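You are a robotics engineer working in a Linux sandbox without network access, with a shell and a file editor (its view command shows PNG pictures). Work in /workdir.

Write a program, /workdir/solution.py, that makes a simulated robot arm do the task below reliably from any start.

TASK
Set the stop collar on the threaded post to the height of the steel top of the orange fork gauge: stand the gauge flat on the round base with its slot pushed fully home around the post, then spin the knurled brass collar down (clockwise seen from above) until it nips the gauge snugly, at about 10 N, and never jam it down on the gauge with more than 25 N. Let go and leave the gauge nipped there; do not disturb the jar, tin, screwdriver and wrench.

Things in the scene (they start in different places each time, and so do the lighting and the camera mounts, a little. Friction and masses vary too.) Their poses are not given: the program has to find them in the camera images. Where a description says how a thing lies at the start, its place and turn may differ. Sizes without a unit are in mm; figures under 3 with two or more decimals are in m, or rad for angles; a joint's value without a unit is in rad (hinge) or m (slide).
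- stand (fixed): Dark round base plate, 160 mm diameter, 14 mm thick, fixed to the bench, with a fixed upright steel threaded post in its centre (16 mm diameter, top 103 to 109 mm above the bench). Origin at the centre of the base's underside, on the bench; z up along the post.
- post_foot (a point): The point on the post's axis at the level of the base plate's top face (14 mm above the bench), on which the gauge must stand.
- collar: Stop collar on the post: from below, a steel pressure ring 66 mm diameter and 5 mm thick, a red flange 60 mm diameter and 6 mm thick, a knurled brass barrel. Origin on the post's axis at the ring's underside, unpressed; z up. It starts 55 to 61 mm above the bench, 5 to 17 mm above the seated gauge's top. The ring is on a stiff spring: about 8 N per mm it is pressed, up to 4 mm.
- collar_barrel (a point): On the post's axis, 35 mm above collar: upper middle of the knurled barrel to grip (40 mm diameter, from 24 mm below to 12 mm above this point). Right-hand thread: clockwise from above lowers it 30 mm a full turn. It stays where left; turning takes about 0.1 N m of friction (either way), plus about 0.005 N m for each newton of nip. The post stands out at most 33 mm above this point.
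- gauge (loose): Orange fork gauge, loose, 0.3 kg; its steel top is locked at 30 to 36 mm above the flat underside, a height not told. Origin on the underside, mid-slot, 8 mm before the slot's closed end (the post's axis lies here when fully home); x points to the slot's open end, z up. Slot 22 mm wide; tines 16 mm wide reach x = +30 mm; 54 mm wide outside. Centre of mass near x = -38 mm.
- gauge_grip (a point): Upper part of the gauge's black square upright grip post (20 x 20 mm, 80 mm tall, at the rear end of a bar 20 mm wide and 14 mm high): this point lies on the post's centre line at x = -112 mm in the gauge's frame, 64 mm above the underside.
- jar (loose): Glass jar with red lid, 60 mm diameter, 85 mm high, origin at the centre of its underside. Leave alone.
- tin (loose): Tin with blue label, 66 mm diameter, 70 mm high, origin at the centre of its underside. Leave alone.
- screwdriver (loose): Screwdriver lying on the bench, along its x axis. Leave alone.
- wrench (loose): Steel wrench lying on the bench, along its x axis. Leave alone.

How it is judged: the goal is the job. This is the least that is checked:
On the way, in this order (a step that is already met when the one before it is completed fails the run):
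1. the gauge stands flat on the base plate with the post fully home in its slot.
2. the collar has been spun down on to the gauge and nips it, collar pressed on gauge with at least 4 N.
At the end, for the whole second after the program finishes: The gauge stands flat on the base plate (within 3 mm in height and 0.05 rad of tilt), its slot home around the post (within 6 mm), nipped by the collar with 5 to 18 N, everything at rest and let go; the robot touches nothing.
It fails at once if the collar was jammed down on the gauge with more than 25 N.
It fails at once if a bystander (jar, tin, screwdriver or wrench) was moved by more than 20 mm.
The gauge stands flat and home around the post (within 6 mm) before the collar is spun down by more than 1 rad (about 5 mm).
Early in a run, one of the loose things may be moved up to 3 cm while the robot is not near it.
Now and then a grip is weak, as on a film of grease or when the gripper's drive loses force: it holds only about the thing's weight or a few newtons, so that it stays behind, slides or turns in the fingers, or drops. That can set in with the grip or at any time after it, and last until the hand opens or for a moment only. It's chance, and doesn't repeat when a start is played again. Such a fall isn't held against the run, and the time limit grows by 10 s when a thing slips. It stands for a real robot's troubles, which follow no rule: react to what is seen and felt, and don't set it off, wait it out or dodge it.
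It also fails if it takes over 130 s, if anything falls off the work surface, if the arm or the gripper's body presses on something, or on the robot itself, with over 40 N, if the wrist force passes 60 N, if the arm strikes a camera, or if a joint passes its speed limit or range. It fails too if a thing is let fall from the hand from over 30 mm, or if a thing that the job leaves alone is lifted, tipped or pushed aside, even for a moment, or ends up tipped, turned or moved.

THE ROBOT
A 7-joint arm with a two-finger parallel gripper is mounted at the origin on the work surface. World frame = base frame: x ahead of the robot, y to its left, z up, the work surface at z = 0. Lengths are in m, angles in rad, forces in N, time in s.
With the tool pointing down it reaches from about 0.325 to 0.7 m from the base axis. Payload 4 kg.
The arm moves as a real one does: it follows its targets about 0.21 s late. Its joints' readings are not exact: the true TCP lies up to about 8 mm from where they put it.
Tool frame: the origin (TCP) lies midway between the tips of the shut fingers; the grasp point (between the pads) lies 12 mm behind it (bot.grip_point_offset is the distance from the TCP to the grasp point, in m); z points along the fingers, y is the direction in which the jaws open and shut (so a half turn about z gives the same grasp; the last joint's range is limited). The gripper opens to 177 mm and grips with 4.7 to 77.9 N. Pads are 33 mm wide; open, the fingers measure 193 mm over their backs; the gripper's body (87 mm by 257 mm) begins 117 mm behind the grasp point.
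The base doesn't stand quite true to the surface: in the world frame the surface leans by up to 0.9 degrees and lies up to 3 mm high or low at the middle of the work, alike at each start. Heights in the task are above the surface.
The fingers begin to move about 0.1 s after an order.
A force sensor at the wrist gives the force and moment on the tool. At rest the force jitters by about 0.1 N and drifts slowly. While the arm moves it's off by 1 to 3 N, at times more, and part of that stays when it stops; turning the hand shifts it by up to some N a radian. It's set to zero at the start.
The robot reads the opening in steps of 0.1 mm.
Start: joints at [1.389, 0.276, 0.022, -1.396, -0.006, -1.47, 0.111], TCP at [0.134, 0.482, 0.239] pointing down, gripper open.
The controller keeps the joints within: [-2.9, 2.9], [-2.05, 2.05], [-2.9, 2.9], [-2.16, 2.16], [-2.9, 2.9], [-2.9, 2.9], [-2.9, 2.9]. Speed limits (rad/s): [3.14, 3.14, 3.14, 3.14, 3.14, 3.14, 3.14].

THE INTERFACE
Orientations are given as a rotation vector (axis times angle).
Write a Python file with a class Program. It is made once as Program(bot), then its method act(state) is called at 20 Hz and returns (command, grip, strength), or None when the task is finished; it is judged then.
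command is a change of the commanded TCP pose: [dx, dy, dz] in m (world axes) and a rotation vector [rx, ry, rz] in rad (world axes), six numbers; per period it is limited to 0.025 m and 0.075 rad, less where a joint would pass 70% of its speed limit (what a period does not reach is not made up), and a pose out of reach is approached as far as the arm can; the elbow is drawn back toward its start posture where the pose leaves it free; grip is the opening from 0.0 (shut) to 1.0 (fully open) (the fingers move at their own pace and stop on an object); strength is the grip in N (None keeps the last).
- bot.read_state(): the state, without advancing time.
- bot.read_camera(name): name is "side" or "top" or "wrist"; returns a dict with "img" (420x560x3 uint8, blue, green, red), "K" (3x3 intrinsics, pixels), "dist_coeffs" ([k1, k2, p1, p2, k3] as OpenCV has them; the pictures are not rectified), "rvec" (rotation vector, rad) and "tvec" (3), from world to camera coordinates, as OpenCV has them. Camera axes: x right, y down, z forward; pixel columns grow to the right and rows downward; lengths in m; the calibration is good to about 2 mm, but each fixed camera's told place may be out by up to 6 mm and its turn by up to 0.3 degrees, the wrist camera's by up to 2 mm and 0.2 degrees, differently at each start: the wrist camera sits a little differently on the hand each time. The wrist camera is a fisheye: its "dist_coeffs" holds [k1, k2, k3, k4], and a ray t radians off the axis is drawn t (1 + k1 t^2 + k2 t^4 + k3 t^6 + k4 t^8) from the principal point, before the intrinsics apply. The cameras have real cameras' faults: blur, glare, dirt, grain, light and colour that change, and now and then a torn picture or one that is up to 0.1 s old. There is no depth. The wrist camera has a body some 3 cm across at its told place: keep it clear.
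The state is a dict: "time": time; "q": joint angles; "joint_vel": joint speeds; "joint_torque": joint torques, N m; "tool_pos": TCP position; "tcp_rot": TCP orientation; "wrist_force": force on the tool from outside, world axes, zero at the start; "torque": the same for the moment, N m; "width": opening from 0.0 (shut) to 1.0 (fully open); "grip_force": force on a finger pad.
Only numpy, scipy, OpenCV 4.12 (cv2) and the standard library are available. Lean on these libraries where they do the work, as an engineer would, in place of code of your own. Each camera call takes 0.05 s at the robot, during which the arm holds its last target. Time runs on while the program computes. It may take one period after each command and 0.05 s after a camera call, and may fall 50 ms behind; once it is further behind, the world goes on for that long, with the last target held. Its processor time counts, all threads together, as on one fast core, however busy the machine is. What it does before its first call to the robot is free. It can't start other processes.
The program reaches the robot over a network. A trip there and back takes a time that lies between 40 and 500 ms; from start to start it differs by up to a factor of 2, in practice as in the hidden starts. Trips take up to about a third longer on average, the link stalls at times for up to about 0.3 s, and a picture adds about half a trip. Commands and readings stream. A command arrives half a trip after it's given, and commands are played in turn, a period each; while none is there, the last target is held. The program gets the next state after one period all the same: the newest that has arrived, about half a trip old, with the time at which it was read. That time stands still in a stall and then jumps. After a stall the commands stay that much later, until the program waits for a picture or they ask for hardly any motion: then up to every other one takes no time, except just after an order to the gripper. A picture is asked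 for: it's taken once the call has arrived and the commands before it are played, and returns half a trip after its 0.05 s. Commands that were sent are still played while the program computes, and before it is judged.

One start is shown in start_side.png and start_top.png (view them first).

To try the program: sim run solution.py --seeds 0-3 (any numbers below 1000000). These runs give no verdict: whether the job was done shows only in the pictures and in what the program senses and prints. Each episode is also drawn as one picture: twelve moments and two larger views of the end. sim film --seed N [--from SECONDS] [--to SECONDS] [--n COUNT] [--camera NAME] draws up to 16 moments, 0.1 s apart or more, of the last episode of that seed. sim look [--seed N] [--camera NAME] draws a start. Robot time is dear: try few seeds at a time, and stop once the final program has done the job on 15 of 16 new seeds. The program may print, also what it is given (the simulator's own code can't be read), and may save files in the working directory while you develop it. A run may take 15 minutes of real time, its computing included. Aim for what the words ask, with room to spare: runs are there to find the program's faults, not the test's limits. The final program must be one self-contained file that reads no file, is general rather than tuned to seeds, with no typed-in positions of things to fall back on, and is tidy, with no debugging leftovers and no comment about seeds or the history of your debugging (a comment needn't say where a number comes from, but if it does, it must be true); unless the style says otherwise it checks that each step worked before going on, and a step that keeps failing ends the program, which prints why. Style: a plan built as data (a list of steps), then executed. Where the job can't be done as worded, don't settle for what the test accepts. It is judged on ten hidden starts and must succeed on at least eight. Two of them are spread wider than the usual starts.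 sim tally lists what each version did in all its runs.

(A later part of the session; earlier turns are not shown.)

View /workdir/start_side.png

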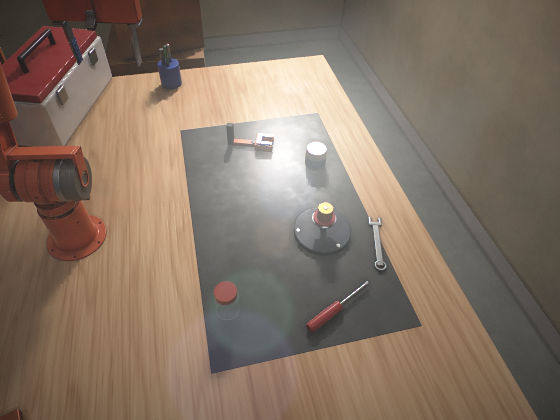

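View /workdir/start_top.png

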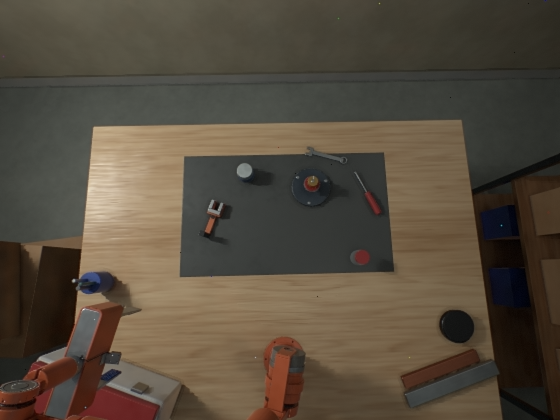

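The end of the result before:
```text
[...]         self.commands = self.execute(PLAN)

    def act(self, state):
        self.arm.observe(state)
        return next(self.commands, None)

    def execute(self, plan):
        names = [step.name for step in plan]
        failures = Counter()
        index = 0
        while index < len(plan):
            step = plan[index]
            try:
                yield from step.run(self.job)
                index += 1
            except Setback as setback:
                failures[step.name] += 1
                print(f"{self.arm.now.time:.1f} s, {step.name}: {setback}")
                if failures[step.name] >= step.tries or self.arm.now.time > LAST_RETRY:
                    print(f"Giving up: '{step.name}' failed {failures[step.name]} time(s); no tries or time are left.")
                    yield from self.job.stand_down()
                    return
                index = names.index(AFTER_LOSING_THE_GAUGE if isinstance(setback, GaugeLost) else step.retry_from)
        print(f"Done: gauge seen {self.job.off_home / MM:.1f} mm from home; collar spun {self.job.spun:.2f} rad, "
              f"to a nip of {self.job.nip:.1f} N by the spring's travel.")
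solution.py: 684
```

```bash
cd /workdir && cat -n solution.py | sed -n 1,420p
```

```bash
cd /workdir && cat -n solution.py | sed -n 420,800p
```

```bash
cd /workdir && cat -n solution.py | sed -n 800,1200p
```

```text
     1	"""Seat the fork gauge around the threaded post, then spin the stop collar down until it nips.
     2	
     3	The top camera finds things roughly; shape models fitted to wrist pictures place them exactly;
     4	the force sensor finds the plate, the end of the slot and the nip. The job is the list PLAN at
     5	the end of the file, which Program executes. Units are m, rad, N and s; shapes are given in mm.
     6	"""
     7	from collections import Counter
     8	from dataclasses import dataclass
     9	from typing import Callable
    10	
    11	import cv2
    12	import numpy as np
    13	from scipy.ndimage import gaussian_filter1d, map_coordinates, median_filter
    14	from scipy.optimize import least_squares
    15	from scipy.spatial.transform import RigidTransform, Rotation
    16	
    17	cv2.setNumThreads(1)
    18	
    19	MM = 0.001
    20	UP = np.array([0.0, 0.0, 1.0])
    21	
    22	# The robot
    23	PERIOD = 0.05
    24	FULL_OPENING = 177 * MM
    25	REACH = (0.35, 0.70)
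    26	WRIST_RANGE = 2.65                  # of the last joint's 2.9
    27	HOVER = 0.14                        # TCP height that clears everything on the mat
    28	
    29	# The stand and the collar
    30	PLATE_RADIUS = 80 * MM
    31	PLATE_HEIGHT = 14 * MM
    32	COLLAR_HEIGHT = 58 * MM             # middle of its range at the start
    33	BARREL_TOP = 47 * MM                # above the collar's underside
    34	BARREL_GRIP = 23 * MM               # TCP above the collar's underside
    35	BARREL_WIDTH = 40 * MM
    36	AROUND_BARREL = 75 * MM             # opening of the fingers
    37	LEAD = 30 * MM / (2 * np.pi)        # drop per radian
    38	NIP_PER_RADIAN = 7.5 / MM * LEAD    # the ring's spring, softened a little by the contacts
    39	NIP_TURN = 10.3 / NIP_PER_RADIAN    # from first touch to a nip of about 10 N
    40	LEAST_SPIN, MOST_SPIN = 0.7, 4.3    # safe bounds on the whole turn
    41	
    42	# The gauge, along its own x axis
    43	TIPS, MASS_CENTRE, MIDDLE, GRIP_POST, TAIL = 30 * MM, -38 * MM, -46 * MM, -112 * MM, -122 * MM
    44	GRIP_POST_WIDTH = 20 * MM
    45	AROUND_GRIP_POST = 46 * MM          # opening of the fingers
    46	GRIP_HEIGHT = 46 * MM               # TCP above the gauge's underside
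    47	
    48	# The gauge's way in: distances of its origin from the post, heights above the plate
    49	ENTRY = 120 * MM                    # tips short of the plate
    50	STANDOFF = 70 * MM                  # tips over the plate, short of the ring
    51	CARRY_CLEARANCE = 10 * MM
    52	SLIDE_CLEARANCE = 1.7 * MM
    53	
    54	
    55	class Setback(Exception):
    56	    """A step did not work."""
    57	
    58	
    59	class GaugeLost(Setback):
    60	    """The gauge is no longer firmly in the hand."""
    61	
    62	
    63	# ---------------------------------------------------------------- geometry
    64	
    65	
    66	def unit(angle):
    67	    return np.stack([np.cos(angle), np.sin(angle), np.zeros_like(angle)], -1)
    68	
    69	
    70	def wrap(angle):
    71	    return (angle + np.pi) % (2 * np.pi) - np.pi
    72	
    73	
    74	def bearing(vector):
    75	    return np.arctan2(vector[..., 1], vector[..., 0])
    76	
    77	
    78	def at_height(point, height):
    79	    return np.array([point[0], point[1], height])
    80	
    81	
    82	def ease(share):
    83	    share = np.clip(share, 0, 1)
    84	    return share * share * (3 - 2 * share)
    85	
    86	
    87	def frame(position, yaw=0.0, pitch=0.0):
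    88	    return RigidTransform.from_components(position, Rotation.from_euler("ZY", [yaw, pitch]))
    89	
    90	
    91	def heading_of(pose):
    92	    return bearing(pose.rotation.apply([1, 0, 0]))
    93	
    94	
    95	def pointing_down(yaw):
    96	    return Rotation.from_euler("ZX", [yaw, np.pi])
    97	
    98	
    99	# ---------------------------------------------------------------- shapes
   100	
   101	GROUND, MASKED, ORANGE, STEEL, RED, BRASS = range(6)
   102	
   103	
   104	def contrast_table():
   105	    """Weights on (blue, green, red) under which the first material of a pair is the brighter."""
   106	    table = np.zeros((6, 6, 3))
   107	    for first, second, weights in [
   108	            (ORANGE, GROUND, (-1, 0, 1)), (ORANGE, STEEL, (-1, 0, 1)), (STEEL, GROUND, (1, 0, 0)),
   109	            (RED, GROUND, (0, -1, 1)), (BRASS, GROUND, (-1, 0.5, 0.5)), (BRASS, RED, (-1, 1, 0))]:
   110	        table[first, second] = weights
   111	    return table - table.transpose(1, 0, 2)
   112	
   113	
   114	CONTRAST = contrast_table()
   115	
   116	
   117	class Prism:
   118	    """A convex upright prism. Of a round or adjustable one, only the top rim counts as an edge."""
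   119	
   120	    def __init__(self, outline, heights, material, top_material=None, adjustable=False):
   121	        self.outline = MM * np.asarray(outline, float)
   122	        self.bottom, self.top = MM * np.asarray(heights, float)
   123	        self.materials = np.array([material] * (len(outline) + 1) + [top_material or material])
   124	        self.adjustable = adjustable
   125	        self.sides = np.roll(self.outline, -1, axis=0) - self.outline
   126	        outward = self.sides[:, ::-1] * (1, -1)
   127	        self.normals = np.vstack([np.pad(outward, ((0, 0), (0, 1))), -UP, UP])
   128	        self.offsets = np.r_[(outward * self.outline).sum(1), -self.bottom, self.top]
   129	
   130	    def hit(self, eye, rays, rise):
   131	        """Material and distance at which each ray from the eye enters the prism (inf if it misses)."""
   132	        rate = rays @ self.normals.T + 1e-15
   133	        room = self.offsets - self.normals @ eye
   134	        room[-1] += rise * self.adjustable
   135	        enter = np.where(rate < 0, room / rate, 0.0)
   136	        leave = np.where(rate > 0, room / rate, np.inf).min(1)
   137	        return self.materials[enter.argmax(1)], np.where(enter.max(1) < leave, enter.max(1), np.inf)
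   138	
   139	    def edge_samples(self):
   140	        """Rows of (point, tangent, whether it rises with an adjustable top)."""
   141	        for corner, side in zip(self.outline, self.sides):
   142	            edges = [(np.r_[corner, self.top], np.r_[side, 0])]
   143	            if len(self.outline) == 4 and not self.adjustable:
   144	                edges += [(np.r_[corner, self.bottom], np.r_[side, 0]),
   145	                          (np.r_[corner, self.bottom], (self.top - self.bottom) * UP)]
   146	            for start, span in edges:
   147	                length = np.linalg.norm(span)
   148	                count = max(1, round(length / (3.5 * MM)))
   149	                for share in (np.arange(count) + 0.5) / count:
   150	                    yield np.r_[start + share * span, span / length, self.adjustable]
   151	
   152	
   153	def box(x, y, z, *materials, adjustable=False):
   154	    return Prism([(x[0], y[0]), (x[1], y[0]), (x[1], y[1]), (x[0], y[1])], z, *materials, adjustable=adjustable)
   155	
   156	
   157	def disc(radius, z, *materials, x=0.0):
   158	    angles = np.linspace(0, 2 * np.pi, 40, endpoint=False)
   159	    return Prism(np.c_[x + radius * np.cos(angles), radius * np.sin(angles)], z, *materials)
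   160	
   161	
   162	class Shape:
   163	    def __init__(self, *prisms):
   164	        self.prisms = prisms
   165	        rows = [row for prism in prisms if prism.materials[-1] > MASKED for row in prism.edge_samples()]
   166	        rows = np.reshape(rows, (-1, 7))
   167	        self.points, self.tangents, self.rises = rows[:, :3], rows[:, 3:6], rows[:, 6:]
   168	
   169	
   170	@dataclass
   171	class Placed:
   172	    """A shape at a pose, its adjustable top raised by `rise`."""
   173	    shape: Shape
   174	    pose: RigidTransform
   175	    rise: float = 0.0
   176	
   177	    def points(self):
   178	        return self.pose.apply(self.shape.points + self.rise * self.shape.rises * UP)
   179	
   180	
   181	# The sides of the steel top mirror the orange fork, and those of the barrel the red flange.
   182	GAUGE = Shape(
   183	    box((-122, -28), (-10, 10), (0, 14), ORANGE),
   184	    box((-28, -8), (-27, 27), (0, 24), ORANGE),
   185	    box((-8, 30), (11, 27), (0, 24), ORANGE),
   186	    box((-8, 30), (-27, -11), (0, 24), ORANGE),
   187	    box((-23, -8), (-25, 25), (24, 33), ORANGE, STEEL, adjustable=True),
   188	    box((-8, 30), (13, 25), (24, 33), ORANGE, STEEL, adjustable=True),
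   189	    box((-8, 30), (-25, -13), (24, 33), ORANGE, STEEL, adjustable=True),
   190	    disc(10, (14, 22), MASKED, x=-36),
   191	    box((-124, -100), (-12, 12), (0, 82), MASKED))
   192	
   193	COLLAR = Shape(
   194	    disc(33, (0, 5), GROUND),
   195	    disc(30, (5, 11), RED),
   196	    disc(20, (11, 47), RED, BRASS))
   197	
   198	
   199	def hand_shape(opening):
   200	    """What the fingers and the gripper's body hide from the wrist camera, in the tool frame."""
   201	    inner = opening / 2 / MM
   202	    return Shape(box((-19, 19), (inner - 2, inner + 12), (-130, 2), MASKED),
   203	                 box((-19, 19), (-inner - 12, 2 - inner), (-130, 2), MASKED),
   204	                 box((-20, 20), (-130, 130), (-160, -129), MASKED))
   205	
   206	
   207	def cast(scene, eye, targets):
   208	    """Material and distance of the first surface met on the way from the eye to each target."""
   209	    rays = targets - eye
   210	    rays /= np.linalg.norm(rays, axis=1, keepdims=True)
   211	    materials, ranges = np.full(len(rays), GROUND), np.full(len(rays), np.inf)
   212	    for thing in scene:
   213	        inverse = thing.pose.inv()
   214	        local_eye, local_rays = inverse.apply(eye), inverse.rotation.apply(rays)
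   215	        for prism in thing.shape.prisms:
   216	            material, distance = prism.hit(local_eye, local_rays, thing.rise)
   217	            materials, ranges = np.where(distance < ranges, material, materials), np.minimum(distance, ranges)
   218	    return materials, ranges
   219	
   220	
   221	# ---------------------------------------------------------------- pictures
   222	
   223	
   224	class Grid:
   225	    """A level grid of cells: columns run along x, rows along y."""
   226	
   227	    def __init__(self, centre, half_size, step):
   228	        self.corner = np.asarray(centre[:2]) - half_size
   229	        self.step = step
   230	        self.size = tuple(int(n) for n in np.broadcast_to(2 * np.asarray(half_size) / step, 2))
   231	        self.xy = self.corner + step * np.stack(np.meshgrid(*map(np.arange, self.size)), -1)
   232	
   233	    def cells(self, points):
   234	        return (np.asarray(points)[..., :2] - self.corner) / self.step
   235	
   236	
   237	class View:
   238	    """A picture, evened out in colour and exposure, with its calibration and, for the wrist camera, the hand."""
   239	
   240	    def __init__(self, shot, hand=None):
   241	        self.hand = hand
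   242	        self.lens = cv2 if hand is None else cv2.fisheye
   243	        self.matrix = np.asarray(shot["K"], float)
   244	        self.distortion = np.asarray(shot["dist_coeffs"], float)
   245	        self.rvec = np.asarray(shot["rvec"], float).ravel()
   246	        self.rotation = Rotation.from_rotvec(self.rvec).as_matrix()
   247	        self.eye = self.told_eye = -self.rotation.T @ np.ravel(shot["tvec"])
   248	        image = shot["img"].astype(np.float32)
   249	        pixels = image[100:300:4, 140:420:4].reshape(-1, 3) + 1
   250	        saturation = np.ptp(pixels, axis=1) / pixels.max(1)
   251	        grey = np.median(pixels[saturation <= np.quantile(saturation, 0.6)], axis=0)
   252	        self.image = image * (max(grey.mean(), 70) / grey).astype(np.float32)
   253	
   254	    def correct_mount(self, offset):
   255	        """Shift the wrist camera from its told place by (x, y) in the tool frame."""
   256	        self.eye = self.told_eye + self.hand.pose.rotation.apply(np.r_[offset, 0.0])
   257	
   258	    def project(self, points):
   259	        points = np.reshape(points - self.eye, (-1, 1, 3))
   260	        return self.lens.projectPoints(points, self.rvec, np.zeros(3), self.matrix, self.distortion)[0][:, 0]
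   261	
   262	    def sample(self, pixels):
   263	        return cv2.remap(self.image, pixels.astype(np.float32), None, cv2.INTER_LINEAR,
   264	                         borderMode=cv2.BORDER_REPLICATE)
   265	
   266	    def plan(self, grid, height):
   267	        """The picture resampled on a grid at the given height."""
   268	        to_camera = self.rotation @ np.c_[grid.step * np.eye(3)[:, :2], np.r_[grid.corner, height] - self.eye]
   269	        return self.sample(np.dstack(self.lens.initUndistortRectifyMap(
   270	            self.matrix, self.distortion, np.eye(3), np.linalg.inv(to_camera), grid.size, cv2.CV_32FC1)))
   271	
   272	
   273	# ---------------------------------------------------------------- rough search by template
   274	
   275	PAINT = {GROUND: (80, 80, 80), MASKED: (60, 60, 60), ORANGE: (70, 115, 215), STEEL: (160, 160, 160),
   276	         RED: (70, 70, 205), BRASS: (85, 170, 205)}
   277	CHANNELS = np.float32([[0.9, 0, 0], [0, -1, 1], [-2, 2, 0]])    # paleness, redness, yellowness
   278	
   279	
   280	def features(image):
   281	    return cv2.GaussianBlur(cv2.transform(image, CHANNELS), None, 0.7)
   282	
   283	
   284	def bare_bench(image, step):
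   285	    return cv2.medianBlur(np.clip(image, 0, 255).astype(np.uint8), int(0.14 / step) | 1).astype(np.float32)
   286	
   287	
   288	def foreground(view, grid, height):
   289	    """Features of the plan view in which the bare bench, mat or wood, comes out as zero."""
   290	    image = view.plan(grid, height)
   291	    bench = bare_bench(image, grid.step)
   292	    excess = features(image - bench)
   293	    presence = np.clip(np.linalg.norm(excess, axis=2, keepdims=True) / (0.25 * bench[..., 1:2] + 5) - 0.3, 0, 1)
   294	    return excess + presence * features(bench) * np.float32([0, 1, 1])
   295	
   296	
   297	def sketch(shape, grid, slant=(0, 0)):
   298	    """Features of the shape painted from above, displaced by `slant` per unit of height."""
   299	    fine = np.full((4 * grid.size[1], 4 * grid.size[0], 3), PAINT[GROUND], np.float32)
   300	    for prism in sorted(shape.prisms, key=lambda prism: prism.top):
   301	        for height, material in ((prism.bottom, prism.materials[0]), (prism.top, prism.materials[-1])):
   302	            outline = 4 * grid.cells(prism.outline + height * np.asarray(slant)) + 1.5
   303	            cv2.fillConvexPoly(fine, outline.round().astype(np.int32), PAINT[material])
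   304	    return features(cv2.resize(fine, grid.size, interpolation=cv2.INTER_AREA))
   305	
   306	
   307	def match(image, template):
   308	    """Normalised correlation, damped where the image is too plain to show anything."""
   309	    template = template - template.mean((0, 1))
   310	    product = cv2.matchTemplate(image, template, cv2.TM_CCORR)
   311	    rows, columns = template.shape[:2]
   312	    mean, square = (cv2.boxFilter(x, -1, (columns, rows), anchor=(0, 0))[:product.shape[0], :product.shape[1]]
   313	                    for x in (image, image * image))
   314	    variance = np.maximum(square - mean * mean, 0).sum(2) + 0.04 * template.var((0, 1)).sum()
   315	    return product / np.sqrt(variance * rows * columns) / np.linalg.norm(template)
   316	
   317	
   318	def search_gauge(view, centre, half_size, step, height=0.022):
   319	    """The pose at which the gauge matches best within half_size of centre, and the score."""
   320	    window = Grid((-0.042, 0), np.array([0.084, 0.042]), step)
   321	    template = sketch(GAUGE, window)
   322	    grid = Grid(centre, np.max(half_size) + 0.13, step)
   323	    image = foreground(view, grid, height)
   324	    best_pose, best_score = None, -np.inf
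   325	    for heading in np.linspace(-np.pi, np.pi, 40, endpoint=False):
   326	        turn = cv2.getRotationMatrix2D(grid.cells(centre), np.degrees(heading), 1.0)
   327	        scores = match(cv2.warpAffine(image, turn, grid.size), template)
   328	        origins = np.stack(np.meshgrid(*map(np.arange, scores.shape[::-1])), -1) + window.cells((0, 0))
   329	        origins = grid.corner + step * cv2.transform(origins, cv2.invertAffineTransform(turn))
   330	        scores[(np.abs(origins - centre[:2]) > half_size).any(2)] = -1
   331	        if scores.max() > best_score:
   332	            best_pose = frame(at_height(origins.reshape(-1, 2)[scores.argmax()], 0.0), heading)
   333	            best_score = scores.max()
   334	    return best_pose, best_score
   335	
   336	
   337	def search_collar(view, centre, half_size, step):
   338	    """The place at which the collar matches best within half_size of centre, and the score."""
   339	    for reach in (half_size, 0.03):
   340	        slant = (centre[:2] - view.eye[:2]) / (view.eye[2] - COLLAR_HEIGHT - BARREL_TOP)
   341	        window = Grid(0.025 * slant, 0.054, step)
   342	        grid = Grid(centre, reach + 0.054, step)
   343	        scores = match(foreground(view, grid, COLLAR_HEIGHT), sketch(COLLAR, window, slant))
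   344	        centre = grid.xy[np.unravel_index(scores.argmax(), scores.shape)] - window.corner
   345	    return at_height(centre, COLLAR_HEIGHT), scores.max()
   346	
   347	
   348	def map_things(view, grid):
   349	    """Cells that may hold something paler or redder than the bench, at any height up to the jar's."""
   350	    taken = np.zeros(grid.size[::-1], bool)
   351	    for height in (0.01, 0.045, 0.08):
   352	        image = cv2.GaussianBlur(view.plan(grid, height), None, 0.8)
   353	        bench = bare_bench(image, grid.step)
   354	        blue, green, red = cv2.split((image - bench) / (bench[..., 1:2] + 30))
   355	        taken |= blue - np.maximum(red - blue, 0) > 0.16
   356	        taken |= np.minimum(red - green, red + blue - 2 * green) > 0.16
   357	    return cv2.morphologyEx(taken.astype(np.uint8), cv2.MORPH_OPEN, np.ones((3, 3))) > 0
   358	
   359	
   360	# ---------------------------------------------------------------- exact fit to edges
   361	
   362	# Share of a shape's visible edges that must be met in the picture
   363	FAIR_FIT, GOOD_FIT = 0.4, 0.55
   364	
   365	# How well a guess of the gauge is known: along, across, up, heading, height of the steel top
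   366	STANDING = (8 * MM, 8 * MM, 1 * MM, 0.08, 1 * MM)
   367	GRIPPED = (0.3 * MM, 6 * MM, 6 * MM, 0.01, 2 * MM)
   368	
   369	
   370	@dataclass
   371	class Edges:
   372	    """Where the visible edge samples of a shape were found in one picture."""
   373	    index: np.ndarray
   374	    found: np.ndarray
   375	    normals: np.ndarray
   376	    weights: np.ndarray
   377	
   378	
   379	def find_edges(view, thing, others, reach):
   380	    """Search up to `reach` pixels across each visible edge for the colour step expected there."""
   381	    points = thing.points()
   382	    sight = points - view.eye
   383	    tangents = thing.pose.rotation.apply(thing.shape.tangents)
   384	    across = np.cross(sight, tangents)
   385	    across *= 0.7 * MM / np.linalg.norm(across, axis=1, keepdims=True)
   386	    materials, ranges = cast([thing, view.hand, *others], view.eye,
   387	                             np.vstack([points, points + across, points - across]))
   388	    contrast = CONTRAST[tuple(materials.reshape(3, -1)[1:])]
   389	    unhidden = ranges[:len(points)] > np.linalg.norm(sight, axis=1) - 0.5 * MM
   390	    pixels = view.project(points)
   391	    in_picture = ((pixels > 4) & (pixels < np.array(view.image.shape[1::-1]) - 5)).all(1)
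   392	    index = np.flatnonzero(contrast.any(1) & unhidden & in_picture)
   393	    if len(index) < 12:
   394	        return None
   395	
   396	    pixels = pixels[index]
   397	    along = view.project(points[index] + MM * tangents[index]) - pixels
   398	    along /= np.linalg.norm(along, axis=1, keepdims=True)
   399	    normals = along[:, ::-1] * (1, -1)
   400	    normals *= np.sign(((view.project(points[index] + across[index]) - pixels) * normals).sum(1))[:, None]
   401	    steps = np.arange(-reach - 2, reach + 2.1, 0.25)
   402	    probes = pixels + steps[:, None, None] * normals
   403	    colours = np.mean([view.sample(probes + shift * along) for shift in (-1.2, 0, 1.2)], axis=0)
   404	    slopes = 4 * gaussian_filter1d((colours * contrast[index]).sum(2), 2.5, axis=0, order=1)
   405	    nearest_strong = (slopes * np.exp(-0.5 * (steps[:, None] / reach) ** 2))[8:-8].argmax(0) + 8
   406	    around = np.abs(np.arange(len(steps))[:, None] - nearest_strong) <= 3
   407	    peak = np.where(around, slopes, -np.inf).argmax(0)
   408	    weights = np.clip((slopes[peak, np.arange(len(index))] - 2) / 8, 0, 1) * (np.abs(steps[peak]) <= reach)
   409	    return Edges(index, pixels + steps[peak, None] * normals, normals, weights)
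   410	
   411	
   412	def fit_edges(views, place, guess, spread, others=()):
   413	    """Fit the parameters of place() so that the shape's edges meet those in the pictures.
   414	
   415	    `spread` is each parameter's standard deviation about its guess. Returns the parameters
   416	    and the share of the edges that were met in the worst picture.
   417	    """
   418	    guess, spread = np.asarray(guess, float), np.asarray(spread, float)
   419	
   420	    def misses(change):
```

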